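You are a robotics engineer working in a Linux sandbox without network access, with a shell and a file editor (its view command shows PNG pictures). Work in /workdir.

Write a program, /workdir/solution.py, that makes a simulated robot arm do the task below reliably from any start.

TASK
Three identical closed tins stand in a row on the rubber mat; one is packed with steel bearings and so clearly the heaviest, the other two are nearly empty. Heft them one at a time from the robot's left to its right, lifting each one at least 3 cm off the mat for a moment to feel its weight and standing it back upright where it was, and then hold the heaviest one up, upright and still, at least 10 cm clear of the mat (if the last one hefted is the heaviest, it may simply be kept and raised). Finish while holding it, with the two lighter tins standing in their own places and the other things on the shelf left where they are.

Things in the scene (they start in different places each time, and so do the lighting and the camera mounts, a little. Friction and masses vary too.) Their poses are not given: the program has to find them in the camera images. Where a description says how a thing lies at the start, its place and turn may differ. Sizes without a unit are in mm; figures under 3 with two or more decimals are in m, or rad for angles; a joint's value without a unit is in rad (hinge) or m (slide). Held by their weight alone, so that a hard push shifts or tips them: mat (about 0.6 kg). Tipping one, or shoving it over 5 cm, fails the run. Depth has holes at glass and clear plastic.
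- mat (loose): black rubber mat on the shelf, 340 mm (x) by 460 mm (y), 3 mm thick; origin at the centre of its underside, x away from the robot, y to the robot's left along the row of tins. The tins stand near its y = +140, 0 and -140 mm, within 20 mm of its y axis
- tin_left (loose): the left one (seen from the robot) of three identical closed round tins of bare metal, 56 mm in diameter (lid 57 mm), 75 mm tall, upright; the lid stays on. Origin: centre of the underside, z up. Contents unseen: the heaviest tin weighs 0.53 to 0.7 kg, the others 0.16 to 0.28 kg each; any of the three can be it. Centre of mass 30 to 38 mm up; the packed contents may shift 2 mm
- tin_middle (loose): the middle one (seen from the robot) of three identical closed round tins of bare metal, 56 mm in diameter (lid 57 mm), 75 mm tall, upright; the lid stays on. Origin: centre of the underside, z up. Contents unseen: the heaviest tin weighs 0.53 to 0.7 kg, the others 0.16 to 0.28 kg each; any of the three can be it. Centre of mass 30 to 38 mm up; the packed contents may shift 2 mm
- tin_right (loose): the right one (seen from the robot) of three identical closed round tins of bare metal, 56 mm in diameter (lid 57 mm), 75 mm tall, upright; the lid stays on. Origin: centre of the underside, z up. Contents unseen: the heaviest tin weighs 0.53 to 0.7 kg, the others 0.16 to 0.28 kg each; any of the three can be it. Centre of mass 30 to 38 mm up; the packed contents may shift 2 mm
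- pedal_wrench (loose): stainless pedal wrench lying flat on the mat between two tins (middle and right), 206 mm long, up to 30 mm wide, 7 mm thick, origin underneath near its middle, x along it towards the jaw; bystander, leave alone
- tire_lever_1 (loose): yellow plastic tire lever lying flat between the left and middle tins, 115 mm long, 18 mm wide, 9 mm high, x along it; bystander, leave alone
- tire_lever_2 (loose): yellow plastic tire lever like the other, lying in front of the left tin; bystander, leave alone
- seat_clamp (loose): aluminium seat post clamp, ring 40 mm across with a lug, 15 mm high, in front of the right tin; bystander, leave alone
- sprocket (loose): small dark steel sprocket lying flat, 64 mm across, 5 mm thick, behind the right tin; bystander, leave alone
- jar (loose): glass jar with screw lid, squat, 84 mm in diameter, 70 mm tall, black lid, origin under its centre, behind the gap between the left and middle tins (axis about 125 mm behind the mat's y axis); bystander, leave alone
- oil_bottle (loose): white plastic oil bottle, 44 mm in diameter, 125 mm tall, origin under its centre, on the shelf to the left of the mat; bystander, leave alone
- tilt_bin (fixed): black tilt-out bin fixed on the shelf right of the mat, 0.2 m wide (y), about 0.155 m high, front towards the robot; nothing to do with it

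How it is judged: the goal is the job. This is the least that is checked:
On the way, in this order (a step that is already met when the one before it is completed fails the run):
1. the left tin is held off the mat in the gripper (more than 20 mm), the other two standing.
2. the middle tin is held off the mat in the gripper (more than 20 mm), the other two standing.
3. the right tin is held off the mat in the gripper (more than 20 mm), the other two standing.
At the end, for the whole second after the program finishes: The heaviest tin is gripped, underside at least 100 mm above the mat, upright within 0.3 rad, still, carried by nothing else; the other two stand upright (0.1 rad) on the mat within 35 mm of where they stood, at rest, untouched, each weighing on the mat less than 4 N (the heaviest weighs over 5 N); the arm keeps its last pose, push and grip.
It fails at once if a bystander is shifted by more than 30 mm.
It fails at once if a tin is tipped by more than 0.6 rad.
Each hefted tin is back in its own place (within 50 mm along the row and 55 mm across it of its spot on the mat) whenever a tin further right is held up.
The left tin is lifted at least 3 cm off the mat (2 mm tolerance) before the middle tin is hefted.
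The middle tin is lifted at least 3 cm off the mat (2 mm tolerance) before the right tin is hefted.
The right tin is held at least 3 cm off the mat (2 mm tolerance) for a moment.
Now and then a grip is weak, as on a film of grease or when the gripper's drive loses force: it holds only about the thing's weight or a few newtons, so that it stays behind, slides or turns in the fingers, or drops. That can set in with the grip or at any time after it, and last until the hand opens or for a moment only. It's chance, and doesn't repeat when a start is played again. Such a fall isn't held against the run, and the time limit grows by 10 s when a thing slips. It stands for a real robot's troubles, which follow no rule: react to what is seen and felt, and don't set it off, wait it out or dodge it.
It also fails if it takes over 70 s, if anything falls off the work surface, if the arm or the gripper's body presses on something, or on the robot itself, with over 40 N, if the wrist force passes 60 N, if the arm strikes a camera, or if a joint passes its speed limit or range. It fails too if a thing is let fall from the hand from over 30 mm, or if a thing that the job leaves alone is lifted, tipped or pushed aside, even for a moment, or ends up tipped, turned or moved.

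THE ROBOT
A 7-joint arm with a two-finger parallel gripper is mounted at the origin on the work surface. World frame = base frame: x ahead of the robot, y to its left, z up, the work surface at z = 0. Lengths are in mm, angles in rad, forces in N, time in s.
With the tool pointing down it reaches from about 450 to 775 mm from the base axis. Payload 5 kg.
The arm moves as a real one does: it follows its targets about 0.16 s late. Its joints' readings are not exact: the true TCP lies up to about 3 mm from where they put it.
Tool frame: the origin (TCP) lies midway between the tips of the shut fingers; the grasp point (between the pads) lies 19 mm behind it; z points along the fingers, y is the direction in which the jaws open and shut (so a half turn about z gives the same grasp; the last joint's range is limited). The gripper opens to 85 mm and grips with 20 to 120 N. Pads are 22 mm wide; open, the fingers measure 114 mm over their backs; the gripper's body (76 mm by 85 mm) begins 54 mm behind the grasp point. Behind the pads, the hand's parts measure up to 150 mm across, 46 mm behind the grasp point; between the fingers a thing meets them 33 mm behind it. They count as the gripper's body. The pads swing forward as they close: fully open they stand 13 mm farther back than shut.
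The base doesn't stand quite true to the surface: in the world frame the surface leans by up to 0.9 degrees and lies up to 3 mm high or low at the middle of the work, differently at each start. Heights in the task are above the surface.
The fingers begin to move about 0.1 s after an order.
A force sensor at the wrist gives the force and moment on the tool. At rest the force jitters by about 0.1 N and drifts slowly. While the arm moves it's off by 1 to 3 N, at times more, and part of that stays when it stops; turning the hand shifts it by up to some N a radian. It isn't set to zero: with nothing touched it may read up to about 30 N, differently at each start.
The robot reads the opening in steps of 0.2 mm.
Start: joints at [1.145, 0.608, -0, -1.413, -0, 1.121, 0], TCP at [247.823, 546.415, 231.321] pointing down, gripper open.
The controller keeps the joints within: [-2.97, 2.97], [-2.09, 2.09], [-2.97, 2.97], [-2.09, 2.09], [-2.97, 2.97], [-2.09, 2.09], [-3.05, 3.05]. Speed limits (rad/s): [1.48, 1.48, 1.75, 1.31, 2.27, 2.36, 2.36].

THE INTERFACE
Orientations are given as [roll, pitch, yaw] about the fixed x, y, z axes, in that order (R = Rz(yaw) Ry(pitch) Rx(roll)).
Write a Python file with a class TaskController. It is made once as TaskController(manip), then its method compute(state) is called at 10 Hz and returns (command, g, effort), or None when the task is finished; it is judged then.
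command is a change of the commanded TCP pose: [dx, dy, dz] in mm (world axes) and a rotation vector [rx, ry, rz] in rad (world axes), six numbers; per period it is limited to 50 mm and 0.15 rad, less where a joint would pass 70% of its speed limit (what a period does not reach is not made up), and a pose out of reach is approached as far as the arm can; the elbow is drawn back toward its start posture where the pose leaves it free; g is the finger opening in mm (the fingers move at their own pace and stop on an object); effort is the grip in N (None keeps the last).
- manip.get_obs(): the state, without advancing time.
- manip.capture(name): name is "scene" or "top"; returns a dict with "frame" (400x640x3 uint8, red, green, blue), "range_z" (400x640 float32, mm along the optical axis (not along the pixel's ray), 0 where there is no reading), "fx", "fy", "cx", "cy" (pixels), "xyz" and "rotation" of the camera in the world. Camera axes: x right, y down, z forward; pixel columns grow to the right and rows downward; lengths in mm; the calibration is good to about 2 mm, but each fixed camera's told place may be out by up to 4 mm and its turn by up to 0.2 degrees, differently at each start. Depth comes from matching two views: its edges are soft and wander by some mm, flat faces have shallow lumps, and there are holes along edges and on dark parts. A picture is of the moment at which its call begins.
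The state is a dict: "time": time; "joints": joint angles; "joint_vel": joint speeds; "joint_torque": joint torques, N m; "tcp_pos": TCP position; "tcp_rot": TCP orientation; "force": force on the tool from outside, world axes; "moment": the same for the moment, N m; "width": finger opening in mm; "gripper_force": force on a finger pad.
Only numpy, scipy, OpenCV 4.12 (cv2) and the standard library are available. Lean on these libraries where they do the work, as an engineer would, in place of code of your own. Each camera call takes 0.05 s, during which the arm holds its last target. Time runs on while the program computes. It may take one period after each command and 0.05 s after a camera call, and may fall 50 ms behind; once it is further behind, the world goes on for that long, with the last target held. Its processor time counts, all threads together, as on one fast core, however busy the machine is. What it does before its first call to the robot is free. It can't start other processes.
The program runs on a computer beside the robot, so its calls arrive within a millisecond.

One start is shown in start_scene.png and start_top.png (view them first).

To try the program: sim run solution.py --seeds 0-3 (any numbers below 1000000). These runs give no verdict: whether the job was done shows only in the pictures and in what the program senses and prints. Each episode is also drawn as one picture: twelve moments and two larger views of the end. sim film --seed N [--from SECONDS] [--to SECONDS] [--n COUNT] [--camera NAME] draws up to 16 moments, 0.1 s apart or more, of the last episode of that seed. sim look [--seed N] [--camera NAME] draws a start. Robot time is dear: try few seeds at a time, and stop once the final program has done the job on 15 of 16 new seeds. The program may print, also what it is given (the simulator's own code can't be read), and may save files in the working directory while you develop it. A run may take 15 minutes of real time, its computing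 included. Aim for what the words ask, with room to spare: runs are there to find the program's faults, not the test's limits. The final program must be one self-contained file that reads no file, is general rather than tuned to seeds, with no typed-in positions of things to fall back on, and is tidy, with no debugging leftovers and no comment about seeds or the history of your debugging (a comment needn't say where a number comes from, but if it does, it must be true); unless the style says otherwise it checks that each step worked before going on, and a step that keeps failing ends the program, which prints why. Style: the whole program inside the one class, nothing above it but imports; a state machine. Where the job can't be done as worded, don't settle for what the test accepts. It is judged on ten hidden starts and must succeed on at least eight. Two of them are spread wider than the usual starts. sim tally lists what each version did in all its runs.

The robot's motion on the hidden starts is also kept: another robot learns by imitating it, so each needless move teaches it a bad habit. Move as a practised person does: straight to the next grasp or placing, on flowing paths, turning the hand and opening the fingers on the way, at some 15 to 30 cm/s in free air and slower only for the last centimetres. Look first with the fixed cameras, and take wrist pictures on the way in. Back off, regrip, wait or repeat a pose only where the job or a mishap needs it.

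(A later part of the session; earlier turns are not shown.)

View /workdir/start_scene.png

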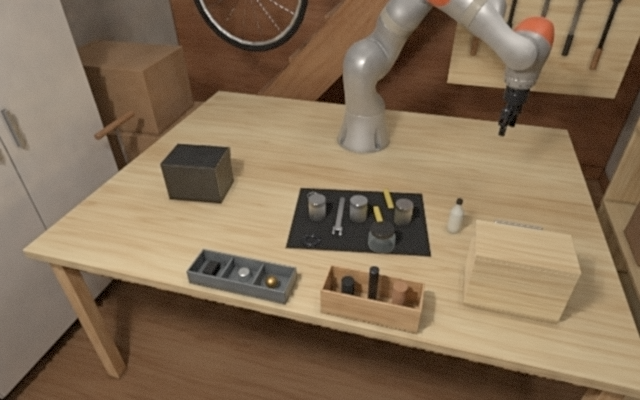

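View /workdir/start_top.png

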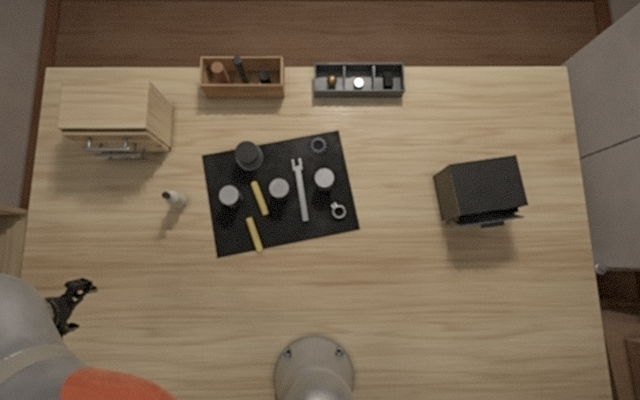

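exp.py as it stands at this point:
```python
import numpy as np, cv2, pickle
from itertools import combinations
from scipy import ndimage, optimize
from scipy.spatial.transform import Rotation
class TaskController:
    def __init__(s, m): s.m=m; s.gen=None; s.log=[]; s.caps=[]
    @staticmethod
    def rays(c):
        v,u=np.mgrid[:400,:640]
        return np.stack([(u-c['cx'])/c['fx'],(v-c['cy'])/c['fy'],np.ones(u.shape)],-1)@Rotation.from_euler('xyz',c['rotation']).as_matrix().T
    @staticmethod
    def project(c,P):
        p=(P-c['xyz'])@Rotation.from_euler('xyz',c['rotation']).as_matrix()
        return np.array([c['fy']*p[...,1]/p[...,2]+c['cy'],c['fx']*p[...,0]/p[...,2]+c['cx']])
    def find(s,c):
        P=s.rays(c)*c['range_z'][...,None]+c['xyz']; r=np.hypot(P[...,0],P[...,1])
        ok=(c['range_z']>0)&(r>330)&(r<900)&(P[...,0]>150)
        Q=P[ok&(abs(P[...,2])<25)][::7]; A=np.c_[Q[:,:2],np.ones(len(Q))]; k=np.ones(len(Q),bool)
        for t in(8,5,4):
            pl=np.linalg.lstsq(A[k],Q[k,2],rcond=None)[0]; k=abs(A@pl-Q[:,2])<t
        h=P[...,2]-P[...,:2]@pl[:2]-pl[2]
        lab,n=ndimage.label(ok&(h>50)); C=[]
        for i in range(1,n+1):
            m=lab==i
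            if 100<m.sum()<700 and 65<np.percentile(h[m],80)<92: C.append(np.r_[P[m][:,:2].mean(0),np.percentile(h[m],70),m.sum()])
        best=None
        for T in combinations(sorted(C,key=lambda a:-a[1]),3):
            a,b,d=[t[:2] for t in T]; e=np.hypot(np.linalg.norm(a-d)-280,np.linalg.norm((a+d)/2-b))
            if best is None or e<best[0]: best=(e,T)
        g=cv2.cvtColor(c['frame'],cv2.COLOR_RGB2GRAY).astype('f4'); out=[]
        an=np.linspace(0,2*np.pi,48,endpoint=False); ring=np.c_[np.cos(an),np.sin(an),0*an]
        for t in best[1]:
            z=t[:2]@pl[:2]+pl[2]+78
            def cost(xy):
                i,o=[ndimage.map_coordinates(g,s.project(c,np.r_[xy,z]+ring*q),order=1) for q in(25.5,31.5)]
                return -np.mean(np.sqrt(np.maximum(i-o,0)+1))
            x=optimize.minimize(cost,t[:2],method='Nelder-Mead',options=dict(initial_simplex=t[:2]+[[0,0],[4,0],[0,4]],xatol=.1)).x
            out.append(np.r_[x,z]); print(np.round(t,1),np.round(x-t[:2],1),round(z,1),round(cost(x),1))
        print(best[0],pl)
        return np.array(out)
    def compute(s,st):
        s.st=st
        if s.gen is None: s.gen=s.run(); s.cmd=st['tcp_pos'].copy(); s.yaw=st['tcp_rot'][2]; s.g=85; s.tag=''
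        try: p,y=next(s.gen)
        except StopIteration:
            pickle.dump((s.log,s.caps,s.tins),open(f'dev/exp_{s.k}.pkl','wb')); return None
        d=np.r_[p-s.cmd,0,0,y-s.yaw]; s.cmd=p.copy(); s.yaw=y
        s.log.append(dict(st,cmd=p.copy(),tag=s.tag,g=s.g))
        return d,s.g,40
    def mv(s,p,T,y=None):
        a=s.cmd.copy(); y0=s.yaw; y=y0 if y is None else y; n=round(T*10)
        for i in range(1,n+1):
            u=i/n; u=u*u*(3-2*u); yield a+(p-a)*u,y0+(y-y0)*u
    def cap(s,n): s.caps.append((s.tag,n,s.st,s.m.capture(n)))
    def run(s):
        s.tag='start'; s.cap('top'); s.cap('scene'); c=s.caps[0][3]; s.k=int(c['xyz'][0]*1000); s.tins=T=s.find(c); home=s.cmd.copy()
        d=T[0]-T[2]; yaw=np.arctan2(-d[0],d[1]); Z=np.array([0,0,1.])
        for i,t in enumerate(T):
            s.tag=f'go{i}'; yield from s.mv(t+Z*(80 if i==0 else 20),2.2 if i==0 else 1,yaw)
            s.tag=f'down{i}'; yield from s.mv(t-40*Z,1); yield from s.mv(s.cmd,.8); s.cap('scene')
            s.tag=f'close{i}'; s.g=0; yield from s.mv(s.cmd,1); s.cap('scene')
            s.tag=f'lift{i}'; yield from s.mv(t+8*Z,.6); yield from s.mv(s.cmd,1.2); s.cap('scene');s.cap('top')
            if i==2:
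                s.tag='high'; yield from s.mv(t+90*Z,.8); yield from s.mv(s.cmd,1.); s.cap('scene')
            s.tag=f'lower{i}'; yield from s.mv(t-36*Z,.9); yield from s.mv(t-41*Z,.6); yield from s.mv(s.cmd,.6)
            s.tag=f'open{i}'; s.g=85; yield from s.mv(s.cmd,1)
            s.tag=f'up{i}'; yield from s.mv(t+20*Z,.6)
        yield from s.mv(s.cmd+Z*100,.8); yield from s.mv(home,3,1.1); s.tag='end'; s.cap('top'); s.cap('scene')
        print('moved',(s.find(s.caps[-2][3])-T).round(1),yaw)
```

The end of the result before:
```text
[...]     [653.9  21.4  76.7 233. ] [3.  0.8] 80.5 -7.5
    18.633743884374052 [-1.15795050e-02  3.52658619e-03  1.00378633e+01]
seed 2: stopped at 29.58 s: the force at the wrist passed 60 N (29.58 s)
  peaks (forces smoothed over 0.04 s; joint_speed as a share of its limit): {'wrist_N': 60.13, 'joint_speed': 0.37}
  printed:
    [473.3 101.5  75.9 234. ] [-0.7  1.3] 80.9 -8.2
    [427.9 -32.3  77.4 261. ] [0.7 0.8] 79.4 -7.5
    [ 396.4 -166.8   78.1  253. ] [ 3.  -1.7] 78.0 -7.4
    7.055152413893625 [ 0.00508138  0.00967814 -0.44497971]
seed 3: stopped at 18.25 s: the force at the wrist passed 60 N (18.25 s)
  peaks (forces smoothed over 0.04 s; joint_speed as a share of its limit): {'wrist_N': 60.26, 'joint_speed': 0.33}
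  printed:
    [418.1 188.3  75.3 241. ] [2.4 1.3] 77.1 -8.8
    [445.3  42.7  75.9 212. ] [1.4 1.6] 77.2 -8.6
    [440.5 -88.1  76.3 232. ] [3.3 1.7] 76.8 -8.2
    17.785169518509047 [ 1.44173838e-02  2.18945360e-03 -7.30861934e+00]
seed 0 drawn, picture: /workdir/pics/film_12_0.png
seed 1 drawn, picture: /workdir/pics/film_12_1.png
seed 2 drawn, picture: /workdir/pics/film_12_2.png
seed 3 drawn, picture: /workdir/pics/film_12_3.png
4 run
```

```bash
cd /workdir; python3 - <<'E'
s=open('exp.py').read()
s=s.replace("s.mv(t-41*Z,.6)","s.mv(t-39.7*Z,.6)").replace("return d,s.g,40","pickle.dump(s.log,open(f'dev/log_{s.k}.pkl','wb'))\n        return d,s.g,40")
open('exp.py','w').write(s)
E
sim run exp.py --seeds 0-3 | grep -v '^    \['
cat > dev/pl.py <<'E'
import pickle,sys,numpy as np
np.set_printoptions(precision=2,suppress=True,linewidth=200,floatmode='fixed')
for l in pickle.load(open(sys.argv[1],'rb')):
    if l['tag'][-1] in sys.argv[2]: print(f"{l['time']:.2f} {l['tag']} z{l['cmd'][2]:.1f}",l['tcp_pos']-l['cmd'],l['force'],l['moment'][:2],f"{l['width']:.1f} {l['gripper_force']:.1f}",l['joint_torque'][[1,3]])
E
python3 dev/pl.py dev/log_327376.pkl 01
```

```text
seed 0: ran (36.85 s)
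  peaks (forces smoothed over 0.04 s; joint_speed as a share of its limit): {'wrist_N': 20.92, 'joint_speed': 0.38}
  printed:
    15.593810466223365 [-4.32177495e-04  1.04314295e-02  4.36367078e+00]
    16.787882463999296 [-8.00249055e-04  1.00923929e-02  4.63856374e+00]
    moved [[0.4 2.5 0. ]
     [1.2 2.7 0.1]
     [1.3 3.3 0.1]] -0.2884326754385201
seed 1: ran (36.85 s)
  peaks (forces smoothed over 0.04 s; joint_speed as a share of its limit): {'wrist_N': 15.9, 'joint_speed': 0.35}
  printed:
    18.633743884374052 [-1.15795050e-02  3.52658619e-03  1.00378633e+01]
    20.595326340141376 [-1.19278472e-02  3.63898944e-03  1.03162534e+01]
    moved [[-2.5  7.1  0.2]
     [-2.7  7.5  0.1]
     [-2.3  8.1  0.1]] 0.2697589505792167
seed 2: ran (36.85 s)
  peaks (forces smoothed over 0.04 s; joint_speed as a share of its limit): {'wrist_N': 16.6, 'joint_speed': 0.47}
  printed:
    7.055152413893625 [ 0.00508138  0.00967814 -0.44497971]
    7.934855354063092 [ 0.00542454  0.00999084 -0.41484084]
    moved [[0.8 2.6 0.2]
     [0.5 1.8 0.2]
     [0.8 3.4 0.2]] -0.26349336698516
seed 3: ran (36.85 s)
  peaks (forces smoothed over 0.04 s; joint_speed as a share of its limit): {'wrist_N': 19.37, 'joint_speed': 0.4}
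  printed:
    17.785169518509047 [ 1.44173838e-02  2.18945360e-03 -7.30861934e+00]
    14.283013267770365 [ 1.41632695e-02  2.06768108e-03 -7.20546921e+00]
    moved [[-0.2 -0.8 -0. ]
     [ 0.4 -0.7 -0. ]
     [-0.2 -0.3  0. ]] 0.08457834833807444
seed 0 drawn, picture: /workdir/pics/film_16_0.png
seed 1 drawn, picture: /workdir/pics/film_16_1.png
seed 2 drawn, picture: /workdir/pics/film_16_2.png
seed 3 drawn, picture: /workdir/pics/film_16_3.png
4 run
0.00 go0 z230.9 [-1.80  1.97  0.40] [  3.24   6.09 -10.19] [ 0.14 -0.19] 85.4 0.0 [-58.53  23.75]
0.20 go0 z229.8 [-6.79  7.44  1.51] [  2.65   6.58 -10.15] [ 0.16 -0.17] 85.4 0.0 [-59.09  23.03]
0.30 go0 z227.9 [-13.59  14.88   3.01] [ 2.31  6.55 -9.88] [ 0.17 -0.15] 85.0 0.0 [-59.79  22.15]
0.40 go0 z225.5 [-20.60  22.59   4.56] [ 1.99  6.80 -9.61] [ 0.18 -0.15] 85.0 0.0 [-59.54  21.80]
0.50 go0 z222.5 [-27.07  29.79   6.03] [ 2.54  6.86 -9.82] [ 0.17 -0.15] 85.0 0.0 [-58.92  22.05]
0.60 go0 z219.1 [-32.78  36.20   7.32] [  2.01   6.59 -10.21] [ 0.16 -0.15] 85.0 0.0 [-57.77  22.20]
0.70 go0 z215.3 [-37.67  41.74   8.43] [  2.00   6.60 -10.13] [ 0.16 -0.15] 85.0 0.0 [-56.62  22.47]
0.80 go0 z211.2 [-41.70  46.36   9.35] [  2.50   6.79 -10.87] [ 0.15 -0.16] 85.0 0.0 [-55.35  22.65]
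0.90 go0 z206.9 [-44.92  50.05  10.08] [  2.54   5.76 -10.57] [ 0.15 -0.16] 85.0 0.0 [-54.20  22.92]
1.00 go0 z202.4 [-47.31  52.84  10.63] [  3.58   6.53 -11.00] [ 0.14 -0.15] 85.0 0.0 [-53.10  23.03]
1.10 go0 z197.8 [-48.88  54.70  10.99] [  3.68   6.11 -10.57] [ 0.13 -0.16] 85.0 0.0 [-52.32  23.12]
1.20 go0 z193.3 [-49.63  55.62  11.17] [  4.76   7.01 -10.71] [ 0.11 -0.16] 85.0 0.0 [-51.72  23.10]
1.30 go0 z188.8 [-49.58  55.62  11.17] [  2.43   5.61 -10.53] [ 0.10 -0.15] 85.0 0.0 [-51.50  23.06]
1.40 go0 z184.5 [-48.67  54.70  11.00] [  4.02   7.22 -10.85] [ 0.09 -0.15] 85.0 0.0 [-51.57  23.06]
1.50 go0 z180.4 [-47.00  52.80  10.61] [  4.68   6.61 -10.35] [ 0.10 -0.14] 85.0 0.0 [-51.97  22.83]
1.60 go0 z176.6 [-44.49  49.98  10.05] [ 4.45  6.29 -9.87] [ 0.08 -0.15] 85.0 0.0 [-52.74  22.54]
1.70 go0 z173.2 [-41.13  46.21   9.30] [  4.35   5.12 -10.41] [ 0.06 -0.13] 85.0 0.0 [-53.73  22.35]
1.80 go0 z170.2 [-36.97  41.49   8.37] [  3.78   5.33 -10.71] [ 0.05 -0.14] 85.0 0.0 [-54.89  21.99]
1.90 go0 z167.8 [-31.94  35.84   7.25] [  5.16   4.27 -10.30] [ 0.05 -0.13] 85.0 0.0 [-56.20  21.67]
2.00 go0 z165.9 [-26.09  29.25   5.93] [  4.76   4.37 -10.28] [ 0.05 -0.12] 85.0 0.0 [-57.60  21.33]
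2.10 go0 z164.8 [-19.41  21.72   4.41] [ 4.51  4.38 -9.78] [ 0.05 -0.12] 85.0 0.0 [-58.88  20.95]
2.20 go0 z164.4 [-11.88  13.28   2.70] [  3.97   3.94 -10.24] [ 0.05 -0.12] 85.0 0.0 [-60.08  20.68]
2.30 down0 z161.0 [-5.43  6.03  4.58] [ 4.81  4.77 -9.95] [ 0.04 -0.12] 85.0 0.0 [-60.97  20.42]
2.40 down0 z151.9 [-1.90  2.13 12.54] [  4.68   4.22 -10.45] [ 0.05 -0.11] 85.0 0.0 [-58.33  19.97]
2.50 down0 z138.5 [-0.51  0.66 23.07] [ 4.33  4.43 -9.76] [ 0.06 -0.11] 85.0 0.0 [-54.38  19.54]
2.60 down0 z122.1 [-0.02  0.22 32.49] [ 4.24  4.20 -9.50] [ 0.07 -0.10] 85.0 0.0 [-53.85  19.77]
2.70 down0 z104.4 [ 0.16  0.10 39.12] [  4.21   5.15 -10.22] [ 0.07 -0.10] 85.0 0.0 [-54.89  19.88]
2.80 down0 z86.6 [ 0.24  0.07 42.38] [  4.96   4.64 -10.56] [ 0.07 -0.09] 85.0 0.0 [-56.50  20.04]
2.90 down0 z70.3 [ 0.27  0.07 42.17] [ 4.76  4.21 -9.73] [ 0.07 -0.10] 85.0 0.0 [-58.85  20.02]
3.00 down0 z56.9 [ 0.26  0.05 38.39] [  3.79   3.51 -10.03] [ 0.08 -0.09] 85.0 0.0 [-61.32  19.79]
3.10 down0 z47.7 [ 0.20  0.03 31.03] [  4.91   5.49 -10.28] [ 0.08 -0.10] 85.0 0.0 [-63.92  19.46]
3.20 down0 z44.4 [ 0.10 -0.01 20.09] [  4.00   4.27 -11.03] [ 0.07 -0.09] 85.0 0.0 [-66.57  19.19]
3.30 down0 z44.4 [ 0.00 -0.04  9.45] [  4.30   4.42 -11.51] [ 0.07 -0.09] 85.0 0.0 [-69.47  18.96]
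3.40 down0 z44.4 [-0.08 -0.07  3.38] [  3.94   4.44 -10.79] [ 0.08 -0.09] 85.0 0.0 [-68.40  18.46]
3.50 down0 z44.4 [-0.06 -0.05  1.05] [  4.19   5.00 -10.61] [ 0.08 -0.08] 85.0 0.0 [-65.14  18.00]
3.60 down0 z44.4 [-0.03 -0.02  0.32] [  3.96   4.93 -10.51] [ 0.08 -0.09] 85.0 0.0 [-63.83  17.79]
3.70 down0 z44.4 [-0.00 -0.01  0.10] [  4.08   4.84 -10.36] [ 0.08 -0.08] 85.0 0.0 [-63.33  17.74]
3.80 down0 z44.4 [-0.01 -0.01  0.02] [  4.11   4.81 -10.28] [ 0.08 -0.09] 85.0 0.0 [-63.28  17.78]
3.90 down0 z44.4 [ 0.00 -0.01  0.01] [  4.13   4.70 -10.41] [ 0.08 -0.09] 85.0 0.0 [-63.23  17.78]
4.00 down0 z44.4 [-0.01 -0.01 -0.01] [  4.00   4.87 -10.36] [ 0.08 -0.10] 85.0 0.0 [-63.17  17.73]
4.10 close0 z44.4 [-0.00 -0.01 -0.00] [  4.08   4.78 -10.30] [ 0.08 -0.09] 85.0 0.0 [-63.27  17.84]
4.25 close0 z44.4 [-0.00 -0.00 -0.00] [  4.12   4.86 -10.21] [ 0.08 -0.09] 85.0 0.0 [-63.27  17.87]
4.35 close0 z44.4 [-0.00 -0.01 -0.01] [  4.14   4.78 -10.28] [ 0.07 -0.08] 72.8 0.0 [-63.32  17.86]
4.45 close0 z44.4 [-0.02 -0.08  0.01] [ 4.44  1.77 -7.44] [-0.61 -0.01] 58.5 1.6 [-62.46  17.73]
4.55 close0 z44.4 [ 0.06 -0.12  0.26] [1.55 2.03 0.55] [-0.45  0.48] 55.3 40.5 [-57.93  17.03]
4.65 close0 z44.4 [ 0.06 -0.13  0.24] [1.57 2.02 0.28] [-0.44  0.47] 55.3 40.5 [-58.12  17.11]
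4.75 close0 z44.4 [ 0.07 -0.13  0.25] [1.55 1.84 0.30] [-0.46  0.46] 55.3 40.5 [-58.24  17.09]
4.85 close0 z44.4 [ 0.06 -0.14  0.24] [1.57 1.79 0.10] [-0.47  0.45] 55.3 40.5 [-58.32  17.17]
4.95 close0 z44.4 [ 0.05 -0.14  0.23] [ 1.62  1.87 -0.03] [-0.49  0.45] 55.3 40.5 [-58.37  17.20]
5.05 close0 z44.4 [ 0.06 -0.15  0.23] [ 1.53  1.77 -0.07] [-0.50  0.46] 55.3 40.5 [-58.47  17.19]
5.15 lift0 z47.9 [ 0.05 -0.15 -3.33] [ 1.56  1.75 -0.25] [-0.51  0.45] 55.3 40.5 [-58.46  17.26]
5.30 lift0 z56.8 [ -0.01  -0.12 -11.96] [  4.21   4.78 -12.88] [ 0.08 -0.09] 55.3 42.6 [-68.08  18.90]
5.40 lift0 z68.4 [ -0.15  -0.05 -21.00] [  3.95   5.12 -13.69] [ 0.08 -0.10] 55.3 42.6 [-70.25  19.26]
5.50 lift0 z79.9 [ -0.14  -0.04 -26.02] [  3.85   4.30 -13.00] [ 0.07 -0.10] 55.3 42.6 [-68.59  19.43]
5.60 lift0 z88.8 [ -0.06  -0.00 -25.28] [  4.09   4.95 -12.08] [ 0.09 -0.10] 55.3 42.6 [-65.27  19.42]
5.70 lift0 z92.4 [  0.03   0.03 -18.16] [  4.40   4.33 -11.52] [ 0.07 -0.10] 55.3 42.6 [-61.65  19.24]
5.80 lift0 z92.4 [ 0.08  0.06 -8.95] [  4.64   4.68 -11.17] [ 0.08 -0.10] 55.3 42.6 [-57.90  18.96]
5.90 lift0 z92.4 [ 0.09  0.04 -3.31] [  4.45   4.08 -11.03] [ 0.07 -0.10] 55.3 42.6 [-57.87  19.05]
6.00 lift0 z92.4 [ 0.03  0.01 -1.08] [  4.67   4.87 -11.60] [ 0.08 -0.09] 55.3 42.6 [-60.72  19.70]
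6.10 lift0 z92.4 [-0.03 -0.01 -0.38] [  4.40   5.02 -12.18] [ 0.08 -0.09] 55.3 42.6 [-62.13  19.93]
6.20 lift0 z92.4 [-0.04 -0.03 -0.16] [  4.39   4.85 -12.23] [ 0.08 -0.09] 55.3 42.6 [-62.47  19.97]
6.30 lift0 z92.4 [-0.06 -0.03 -0.10] [  4.34   4.80 -12.36] [ 0.08 -0.10] 55.3 42.6 [-62.57  20.05]
6.40 lift0 z92.4 [-0.05 -0.03 -0.08] [  4.40   4.79 -12.40] [ 0.09 -0.10] 55.3 42.6 [-62.69  19.96]
6.50 lift0 z92.4 [-0.05 -0.03 -0.07] [  4.43   4.90 -12.29] [ 0.07 -0.10] 55.3 42.6 [-62.67  19.98]
6.60 lift0 z92.4 [-0.05 -0.02 -0.07] [  4.42   4.78 -12.32] [ 0.07 -0.10] 55.3 42.6 [-62.63  20.02]
6.70 lift0 z92.4 [-0.05 -0.03 -0.07] [  4.42   4.87 -12.30] [ 0.08 -0.09] 55.3 42.6 [-62.64  19.98]
6.80 lift0 z92.4 [-0.06 -0.03 -0.08] [  4.41   4.91 -12.28] [ 0.08 -0.09] 55.3 42.6 [-62.63  20.07]
6.90 lift0 z92.4 [-0.06 -0.03 -0.08] [  4.32   4.80 -12.23] [ 0.09 -0.10] 55.3 42.6 [-62.68  19.99]
7.00 lower0 z90.9 [-0.05 -0.03  1.44] [  4.39   5.01 -12.38] [ 0.09 -0.10] 55.3 42.6 [-62.71  19.93]
7.20 lower0 z86.8 [-0.04 -0.02  5.32] [  4.38   4.97 -12.11] [ 0.08 -0.09] 55.3 42.6 [-61.48  19.87]
7.30 lower0 z81.0 [-0.01 -0.01 10.02] [  4.46   4.69 -11.99] [ 0.06 -0.10] 55.3 42.6 [-60.21  19.52]
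7.40 lower0 z74.0 [ 0.01 -0.01 13.95] [  4.33   4.82 -11.22] [ 0.07 -0.11] 55.3 42.6 [-60.25  19.45]
7.50 lower0 z66.7 [ 0.01 -0.00 16.40] [  4.39   4.92 -11.48] [ 0.08 -0.10] 55.3 42.6 [-61.03  19.50]
7.60 lower0 z59.8 [ 0.02 -0.02 17.17] [  4.49   4.93 -12.24] [ 0.08 -0.10] 55.3 42.6 [-62.10  19.47]
7.70 lower0 z53.9 [-0.01 -0.01 16.15] [  4.30   5.09 -12.51] [ 0.08 -0.10] 55.3 42.6 [-63.20  19.42]
7.80 lower0 z49.9 [-0.03 -0.02 13.35] [  4.54   5.18 -12.14] [ 0.08 -0.10] 55.3 42.6 [-64.47  19.29]
7.90 lower0 z48.4 [-0.06 -0.03  8.74] [  4.40   5.28 -11.92] [ 0.08 -0.10] 55.3 42.6 [-65.78  19.21]
8.00 lower0 z48.1 [-0.09 -0.05  4.36] [  3.95   4.57 -12.43] [ 0.08 -0.10] 55.3 42.6 [-67.00  19.07]
8.10 lower0 z47.4 [-0.11 -0.05  2.36] [  4.52   4.95 -12.15] [ 0.08 -0.10] 55.3 42.6 [-66.43  18.89]
8.20 lower0 z46.5 [-0.08 -0.05  2.01] [  4.27   4.83 -12.01] [ 0.08 -0.11] 55.3 42.6 [-64.78  18.62]
8.30 lower0 z45.6 [-0.06 -0.03  2.08] [  4.42   4.63 -11.85] [ 0.08 -0.10] 55.3 42.6 [-64.34  18.59]
8.40 lower0 z44.9 [-0.06 -0.02  1.92] [  4.20   4.57 -11.72] [ 0.08 -0.09] 55.3 42.6 [-64.33  18.46]
8.50 lower0 z44.7 [-0.06 -0.04  1.34] [  4.39   4.75 -11.91] [ 0.08 -0.11] 55.3 42.6 [-64.51  18.54]
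8.60 lower0 z44.7 [-0.07 -0.03  0.62] [  4.38   4.59 -12.14] [ 0.07 -0.10] 55.3 42.6 [-64.79  18.55]
8.70 lower0 z44.7 [-0.08 -0.03  0.18] [  4.29   4.61 -11.95] [ 0.08 -0.09] 55.3 42.6 [-64.80  18.59]
8.80 lower0 z44.7 [-0.07 -0.04  0.01] [  4.38   4.67 -12.02] [ 0.08 -0.10] 55.3 42.6 [-64.59  18.46]
8.90 lower0 z44.7 [-0.07 -0.04 -0.04] [  4.15   4.62 -11.49] [ 0.07 -0.07] 55.3 42.6 [-64.12  18.37]
9.00 lower0 z44.7 [-0.06 -0.03 -0.04] [  4.09   4.53 -11.15] [ 0.05 -0.05] 55.3 42.6 [-64.08  18.40]
9.10 lower0 z44.7 [-0.06 -0.04 -0.04] [  4.06   4.60 -11.08] [ 0.05 -0.06] 55.3 42.6 [-64.01  18.34]
9.20 open0 z44.7 [-0.06 -0.04 -0.05] [  4.07   4.51 -11.12] [ 0.05 -0.05] 55.3 42.6 [-64.01  18.37]
9.30 open0 z44.7 [-0.05 -0.04 -0.04] [  4.07   4.48 -11.04] [ 0.04 -0.05] 55.3 42.6 [-63.98  18.42]
9.40 open0 z44.7 [-0.00 -0.02 -0.01] [  4.39   4.70 -10.13] [ 0.08 -0.10] 68.3 0.0 [-63.26  17.96]
9.50 open0 z44.7 [ 0.00 -0.01 -0.00] [  4.28   4.70 -10.31] [ 0.07 -0.10] 81.6 0.0 [-63.33  17.93]
9.60 open0 z44.7 [ 0.00 -0.01  0.00] [  4.36   4.69 -10.14] [ 0.08 -0.10] 85.0 0.0 [-63.40  17.89]
9.70 open0 z44.7 [ 0.00 -0.00 -0.00] [  4.33   4.67 -10.17] [ 0.07 -0.09] 85.0 0.0 [-63.38  17.96]
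9.80 open0 z44.7 [ 0.00 -0.00 -0.00] [  4.33   4.76 -10.20] [ 0.07 -0.09] 85.0 0.0 [-63.30  18.02]
9.90 open0 z44.7 [-0.00 -0.01 -0.00] [  4.31   4.74 -10.23] [ 0.07 -0.09] 85.0 0.0 [-63.36  17.96]
10.00 open0 z44.7 [ 0.00 -0.01 -0.01] [  4.37   4.65 -10.13] [ 0.07 -0.09] 85.0 0.0 [-63.34  18.00]
10.10 open0 z44.7 [-0.00 -0.01 -0.00] [  4.29   4.64 -10.10] [ 0.07 -0.09] 85.0 0.0 [-63.44  17.95]
10.20 up0 z49.1 [ 0.00 -0.01 -4.42] [  4.32   4.63 -10.13] [ 0.07 -0.09] 85.0 0.0 [-63.37  17.97]
10.30 up0 z60.1 [ -0.06  -0.02 -15.01] [  4.40   4.50 -10.58] [ 0.07 -0.09] 85.0 0.0 [-67.08  18.40]
10.40 up0 z74.5 [ -0.12  -0.04 -26.05] [  4.00   5.05 -11.13] [ 0.08 -0.10] 85.0 0.0 [-70.41  18.95]
10.50 up0 z88.9 [ -0.09  -0.03 -32.29] [  4.42   4.42 -10.52] [ 0.07 -0.09] 85.0 0.0 [-68.64  19.17]
10.60 up0 z99.9 [  0.03   0.00 -31.36] [  4.76   4.25 -10.56] [ 0.08 -0.09] 85.0 0.0 [-64.52  19.20]
10.70 up0 z104.4 [  0.14   0.05 -22.51] [ 5.18  4.25 -8.96] [ 0.08 -0.10] 85.0 0.0 [-59.94  19.08]
10.80 go1 z104.3 [  1.55   3.76 -11.01] [ 3.70  3.83 -9.10] [ 0.07 -0.10] 85.0 0.0 [-55.45  18.58]
10.90 go1 z104.2 [ 5.05 13.34 -3.90] [ 4.91  4.93 -9.49] [ 0.11 -0.11] 85.0 0.0 [-56.94  17.21]
11.00 go1 z104.1 [ 9.30 25.14 -1.03] [  4.93   5.67 -10.34] [ 0.14 -0.11] 85.0 0.0 [-62.06  15.98]
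11.10 go1 z103.9 [13.12 35.49 -0.04] [  4.65   4.99 -10.51] [ 0.12 -0.10] 85.0 0.0 [-63.15  16.33]
11.20 go1 z103.7 [15.89 42.67  0.31] [  3.72   6.35 -10.86] [ 0.13 -0.10] 85.0 0.0 [-61.79  17.08]
11.30 go1 z103.5 [17.34 46.18  0.44] [ 3.89  4.55 -9.81] [ 0.11 -0.10] 85.0 0.0 [-59.62  17.86]
11.40 go1 z103.3 [17.35 45.89  0.47] [  4.59   4.40 -10.90] [ 0.09 -0.10] 85.0 0.0 [-57.23  18.54]
11.50 go1 z103.2 [15.88 41.71  0.44] [  4.31   4.28 -12.06] [ 0.07 -0.09] 85.0 0.0 [-54.97  19.19]
11.60 go1 z103.1 [12.90 33.66  0.36] [  3.70   4.23 -10.08] [ 0.05 -0.07] 85.0 0.0 [-53.06  19.57]
11.70 go1 z103.0 [ 8.41 21.74  0.24] [ 3.79  3.33 -9.88] [ 0.04 -0.08] 85.0 0.0 [-51.33  20.05]
11.80 down1 z101.3 [ 4.02 10.13  1.80] [  3.86   3.69 -10.12] [ 0.02 -0.08] 85.0 0.0 [-50.01  20.40]
11.90 down1 z96.8 [1.51 3.61 6.11] [  4.53   3.57 -10.12] [ 0.03 -0.08] 85.0 0.0 [-48.90  19.58]
12.00 down1 z90.1 [ 0.57  1.17 11.50] [  4.44   4.12 -10.13] [ 0.06 -0.08] 85.0 0.0 [-48.53  18.02]
12.10 down1 z81.9 [ 0.23  0.35 16.22] [  4.35   4.60 -10.03] [ 0.07 -0.10] 85.0 0.0 [-49.09  17.16]
12.20 down1 z73.0 [ 0.14  0.11 19.55] [ 4.45  4.31 -9.47] [ 0.08 -0.09] 85.0 0.0 [-50.10  16.78]
12.30 down1 z64.1 [ 0.12  0.05 21.20] [  4.06   4.98 -10.21] [ 0.08 -0.09] 85.0 0.0 [-51.34  16.58]
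12.40 down1 z56.0 [ 0.08  0.01 21.07] [  3.58   4.97 -10.74] [ 0.07 -0.09] 85.0 0.0 [-52.95  16.40]
12.50 down1 z49.3 [ 0.07  0.01 19.19] [  4.39   5.41 -10.28] [ 0.07 -0.11] 85.0 0.0 [-54.01  16.14]
12.60 down1 z44.7 [ 0.07  0.01 15.57] [ 4.62  5.40 -9.98] [ 0.08 -0.10] 85.0 0.0 [-55.50  15.78]
12.70 down1 z43.0 [ 0.01 -0.01 10.06] [  4.18   4.14 -10.55] [ 0.08 -0.10] 85.0 0.0 [-57.04  15.58]
12.80 down1 z43.0 [-0.04 -0.01  4.73] [  4.28   5.03 -10.75] [ 0.08 -0.10] 85.0 0.0 [-58.41  15.32]
12.90 down1 z43.0 [-0.06 -0.02  1.70] [  4.31   4.65 -10.71] [ 0.07 -0.10] 85.0 0.0 [-57.95  15.17]
13.00 down1 z43.0 [-0.04 -0.01  0.53] [  4.50   4.35 -10.21] [ 0.07 -0.10] 85.0 0.0 [-56.25  15.05]
13.10 down1 z43.0 [-0.02 -0.01  0.16] [  4.55   4.67 -10.25] [ 0.07 -0.10] 85.0 0.0 [-55.52  14.85]
13.20 down1 z43.0 [-0.01 -0.01  0.05] [  4.50   4.62 -10.05] [ 0.07 -0.11] 85.0 0.0 [-55.24  14.88]
13.30 down1 z43.0 [-0.00 -0.01  0.01] [  4.46   4.47 -10.22] [ 0.06 -0.10] 85.0 0.0 [-55.19  14.93]
13.40 down1 z43.0 [-0.00 -0.01  0.00] [  4.39   4.55 -10.02] [ 0.07 -0.10] 85.0 0.0 [-55.12  14.91]
13.50 down1 z43.0 [ 0.00 -0.01  0.00] [  4.43   4.53 -10.02] [ 0.07 -0.10] 85.0 0.0 [-55.12  14.81]
13.60 close1 z43.0 [ 0.00 -0.01 -0.00] [  4.35   4.50 -10.09] [ 0.07 -0.10] 85.0 0.0 [-55.13  14.81]
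13.75 close1 z43.0 [ 0.01 -0.03 -0.00] [  4.34   4.56 -10.02] [ 0.07 -0.10] 85.0 0.0 [-55.16  14.94]
13.85 close1 z43.0 [-0.00 -0.01 -0.01] [  4.42   4.55 -10.06] [ 0.06 -0.10] 72.8 0.0 [-55.13  14.93]
13.95 close1 z43.0 [-0.03 -0.10  0.01] [ 3.25  2.33 -8.01] [-0.36  0.04] 58.5 1.0 [-54.16  15.14]
14.05 close1 z43.0 [ 0.04 -0.10  0.27] [0.45 2.48 5.68] [-0.32  0.69] 55.9 39.1 [-48.48  13.97]
14.15 close1 z43.0 [ 0.05 -0.11  0.27] [0.58 2.41 5.52] [-0.36  0.69] 55.9 39.1 [-48.48  13.89]
14.25 close1 z43.0 [ 0.05 -0.13  0.27] [0.60 2.24 5.61] [-0.37  0.69] 55.9 39.1 [-48.46  13.91]
14.35 close1 z43.0 [ 0.05 -0.13  0.27] [0.63 2.09 5.64] [-0.40  0.68] 55.9 39.1 [-48.50  13.90]
14.45 close1 z43.0 [ 0.05 -0.13  0.27] [0.60 1.96 5.58] [-0.43  0.67] 55.9 39.1 [-48.41  13.89]
14.55 close1 z43.0 [ 0.05 -0.14  0.27] [0.61 1.97 5.67] [-0.44  0.67] 55.9 39.1 [-48.53  13.97]
14.65 lift1 z46.6 [ 0.04 -0.14 -3.29] [0.63 1.92 5.64] [-0.44  0.67] 55.9 39.1 [-48.43  13.87]
14.80 lift1 z55.5 [ -0.01  -0.12 -11.90] [  4.42   4.64 -12.35] [ 0.07 -0.11] 55.7 42.6 [-59.54  15.52]
14.90 lift1 z67.0 [ -0.13  -0.03 -20.95] [  4.01   4.40 -12.99] [ 0.08 -0.10] 55.7 42.6 [-62.22  15.90]
15.00 lift1 z78.6 [ -0.12  -0.02 -25.98] [  3.93   4.46 -13.05] [ 0.07 -0.09] 55.7 42.6 [-60.46  16.10]
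15.10 lift1 z87.5 [ -0.03  -0.00 -25.24] [  3.97   5.43 -11.55] [ 0.08 -0.09] 55.7 42.6 [-56.87  16.35]
15.20 lift1 z91.0 [  0.06   0.01 -18.15] [  4.57   4.44 -11.63] [ 0.07 -0.10] 55.7 42.6 [-52.77  16.49]
15.30 lift1 z91.0 [ 0.12  0.01 -8.95] [  4.12   4.58 -11.37] [ 0.07 -0.11] 55.7 42.6 [-48.70  16.35]
15.40 lift1 z91.0 [ 0.12  0.01 -3.31] [  4.31   4.55 -10.95] [ 0.07 -0.09] 55.7 42.6 [-48.53  16.56]
15.50 lift1 z91.0 [ 0.05  0.00 -1.07] [  4.23   4.54 -11.54] [ 0.07 -0.09] 55.7 42.6 [-51.67  17.09]
15.60 lift1 z91.0 [-0.01 -0.01 -0.36] [  4.38   4.37 -11.89] [ 0.06 -0.10] 55.7 42.6 [-52.99  17.25]
15.70 lift1 z91.0 [-0.03 -0.02 -0.14] [  4.42   4.65 -11.98] [ 0.07 -0.10] 55.7 42.6 [-53.46  17.20]
15.80 lift1 z91.0 [-0.05 -0.02 -0.08] [  4.45   4.71 -12.09] [ 0.07 -0.10] 55.7 42.6 [-53.60  17.34]
15.90 lift1 z91.0 [-0.05 -0.02 -0.06] [  4.48   4.68 -12.12] [ 0.07 -0.10] 55.7 42.6 [-53.69  17.39]
16.00 lift1 z91.0 [-0.04 -0.02 -0.05] [  4.50   4.71 -12.08] [ 0.08 -0.10] 55.7 42.6 [-53.69  17.40]
16.10 lift1 z91.0 [-0.05 -0.02 -0.05] [  4.56   4.73 -11.97] [ 0.07 -0.09] 55.7 42.6 [-53.63  17.34]
16.20 lift1 z91.0 [-0.04 -0.02 -0.04] [  4.46   4.69 -12.13] [ 0.08 -0.10] 55.7 42.6 [-53.69  17.31]
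16.30 lift1 z91.0 [-0.05 -0.02 -0.05] [  4.49   4.66 -12.14] [ 0.07 -0.10] 55.7 42.6 [-53.70  17.37]
16.40 lift1 z91.0 [-0.05 -0.01 -0.05] [  4.36   4.67 -12.08] [ 0.07 -0.10] 55.7 42.6 [-53.72  17.33]
16.50 lower1 z89.5 [-0.04 -0.01  1.46] [  4.43   4.72 -12.05] [ 0.08 -0.09] 55.7 42.6 [-53.64  17.33]
16.70 lower1 z85.5 [-0.02 -0.01  5.34] [  4.29   4.81 -11.89] [ 0.07 -0.09] 55.7 42.6 [-52.46  17.10]
16.80 lower1 z79.6 [-0.01 -0.01 10.02] [  4.59   4.81 -11.63] [ 0.07 -0.11] 55.7 42.6 [-50.93  16.93]
16.90 lower1 z72.7 [ 0.02 -0.00 13.96] [  5.06   4.63 -11.34] [ 0.07 -0.11] 55.7 42.6 [-51.04  16.81]
17.00 lower1 z65.4 [ 0.03 -0.01 16.41] [  4.35   4.42 -11.40] [ 0.07 -0.10] 55.7 42.6 [-52.08  16.76]
17.10 lower1 z58.4 [ 0.02  0.00 17.18] [  4.78   4.83 -11.18] [ 0.07 -0.10] 55.7 42.6 [-53.18  16.56]
17.20 lower1 z52.6 [ 0.02 -0.00 16.18] [  4.56   4.37 -12.08] [ 0.08 -0.10] 55.7 42.6 [-54.50  16.45]
17.30 lower1 z48.5 [-0.01 -0.01 13.37] [  3.79   4.90 -12.03] [ 0.08 -0.10] 55.7 42.6 [-55.86  16.26]
17.40 lower1 z47.0 [-0.05 -0.01  8.77] [  4.03   4.58 -12.30] [ 0.07 -0.09] 55.7 42.6 [-57.24  16.01]
17.50 lower1 z46.7 [-0.07 -0.02  4.40] [  4.21   4.58 -12.46] [ 0.06 -0.09] 55.7 42.6 [-58.59  15.91]
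17.60 lower1 z46.1 [-0.10 -0.03  2.39] [  4.12   4.80 -12.91] [ 0.07 -0.08] 55.7 42.6 [-57.97  15.66]
17.70 lower1 z45.2 [-0.07 -0.01  2.05] [  3.88   4.70 -12.21] [ 0.08 -0.09] 55.7 42.6 [-56.31  15.53]
17.80 lower1 z44.3 [-0.06 -0.01  2.10] [  4.17   4.89 -11.84] [ 0.07 -0.09] 55.7 42.6 [-55.75  15.41]
17.90 lower1 z43.6 [-0.05 -0.02  1.94] [  4.24   5.07 -12.00] [ 0.08 -0.09] 55.7 42.6 [-55.75  15.35]
18.00 lower1 z43.3 [-0.04 -0.01  1.37] [  4.18   4.98 -11.83] [ 0.08 -0.09] 55.7 42.6 [-56.05  15.32]
18.10 lower1 z43.3 [-0.06 -0.02  0.65] [  4.32   4.74 -11.75] [ 0.08 -0.10] 55.7 42.6 [-56.31  15.31]
18.20 lower1 z43.3 [-0.05 -0.01  0.21] [  4.34   4.67 -11.96] [ 0.07 -0.10] 55.7 42.6 [-56.37  15.33]
18.30 lower1 z43.3 [-0.04 -0.03  0.10] [ 3.16  4.22 -5.98] [0.03 0.17] 55.7 43.1 [-53.55  14.79]
18.40 lower1 z43.3 [-0.03 -0.02  0.09] [ 2.72  4.12 -4.77] [0.01 0.25] 55.7 43.2 [-52.94  14.86]
18.50 lower1 z43.3 [-0.03 -0.03  0.09] [ 2.51  4.02 -4.34] [0.02 0.28] 55.7 43.2 [-52.74  14.78]
18.60 lower1 z43.3 [-0.03 -0.02  0.09] [ 2.41  4.10 -4.16] [0.01 0.29] 55.7 43.3 [-52.70  14.71]
18.70 open1 z43.3 [-0.02 -0.03  0.09] [ 2.54  4.10 -4.23] [0.01 0.28] 55.7 43.3 [-52.72  14.79]
18.80 open1 z43.3 [-0.02 -0.03  0.09] [ 2.47  4.08 -4.36] [0.00 0.29] 55.7 43.3 [-52.71  14.83]
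18.90 open1 z43.3 [-0.00 -0.00  0.00] [  4.43   4.65 -10.24] [ 0.07 -0.10] 68.7 0.0 [-55.22  14.93]
19.00 open1 z43.3 [-0.01 -0.00 -0.00] [  4.41   4.54 -10.28] [ 0.08 -0.11] 82.0 0.0 [-55.20  14.90]
19.10 open1 z43.3 [ 0.00 -0.01  0.00] [  4.52   4.62 -10.20] [ 0.08 -0.09] 85.0 0.0 [-55.14  14.91]
19.20 open1 z43.3 [-0.00 -0.01 -0.00] [  4.52   4.57 -10.21] [ 0.07 -0.10] 85.0 0.0 [-55.16  14.88]
19.30 open1 z43.3 [ 0.00 -0.01 -0.00] [  4.38   4.63 -10.17] [ 0.07 -0.10] 85.0 0.0 [-55.16  14.89]
19.40 open1 z43.3 [ 0.01 -0.01  0.00] [  4.40   4.56 -10.23] [ 0.08 -0.10] 85.0 0.0 [-55.12  14.89]
19.50 open1 z43.3 [-0.00 -0.01 -0.00] [  4.41   4.64 -10.19] [ 0.08 -0.10] 85.0 0.0 [-55.14  14.89]
19.60 open1 z43.3 [-0.01 -0.00 -0.01] [  4.50   4.66 -10.18] [ 0.07 -0.10] 85.0 0.0 [-55.17  14.90]
19.70 up1 z47.7 [ 0.00 -0.01 -4.42] [  4.51   4.67 -10.34] [ 0.07 -0.10] 85.0 0.0 [-55.12  14.90]
19.80 up1 z58.8 [ -0.05  -0.02 -15.00] [  4.28   4.79 -10.79] [ 0.07 -0.10] 85.0 0.0 [-59.00  15.17]
19.90 up1 z73.2 [ -0.11  -0.02 -26.03] [  3.64   4.41 -11.33] [ 0.07 -0.10] 85.0 0.0 [-62.66  15.66]
20.00 up1 z87.5 [ -0.07  -0.02 -32.26] [  4.62   4.90 -11.51] [ 0.08 -0.09] 85.0 0.0 [-60.56  16.02]
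20.10 up1 z98.6 [  0.05   0.01 -31.35] [  4.83   3.80 -10.93] [ 0.07 -0.09] 85.0 0.0 [-56.15  16.35]
20.20 up1 z103.0 [  0.17   0.02 -22.52] [ 4.18  4.42 -9.66] [ 0.08 -0.10] 85.0 0.0 [-51.19  16.43]
```

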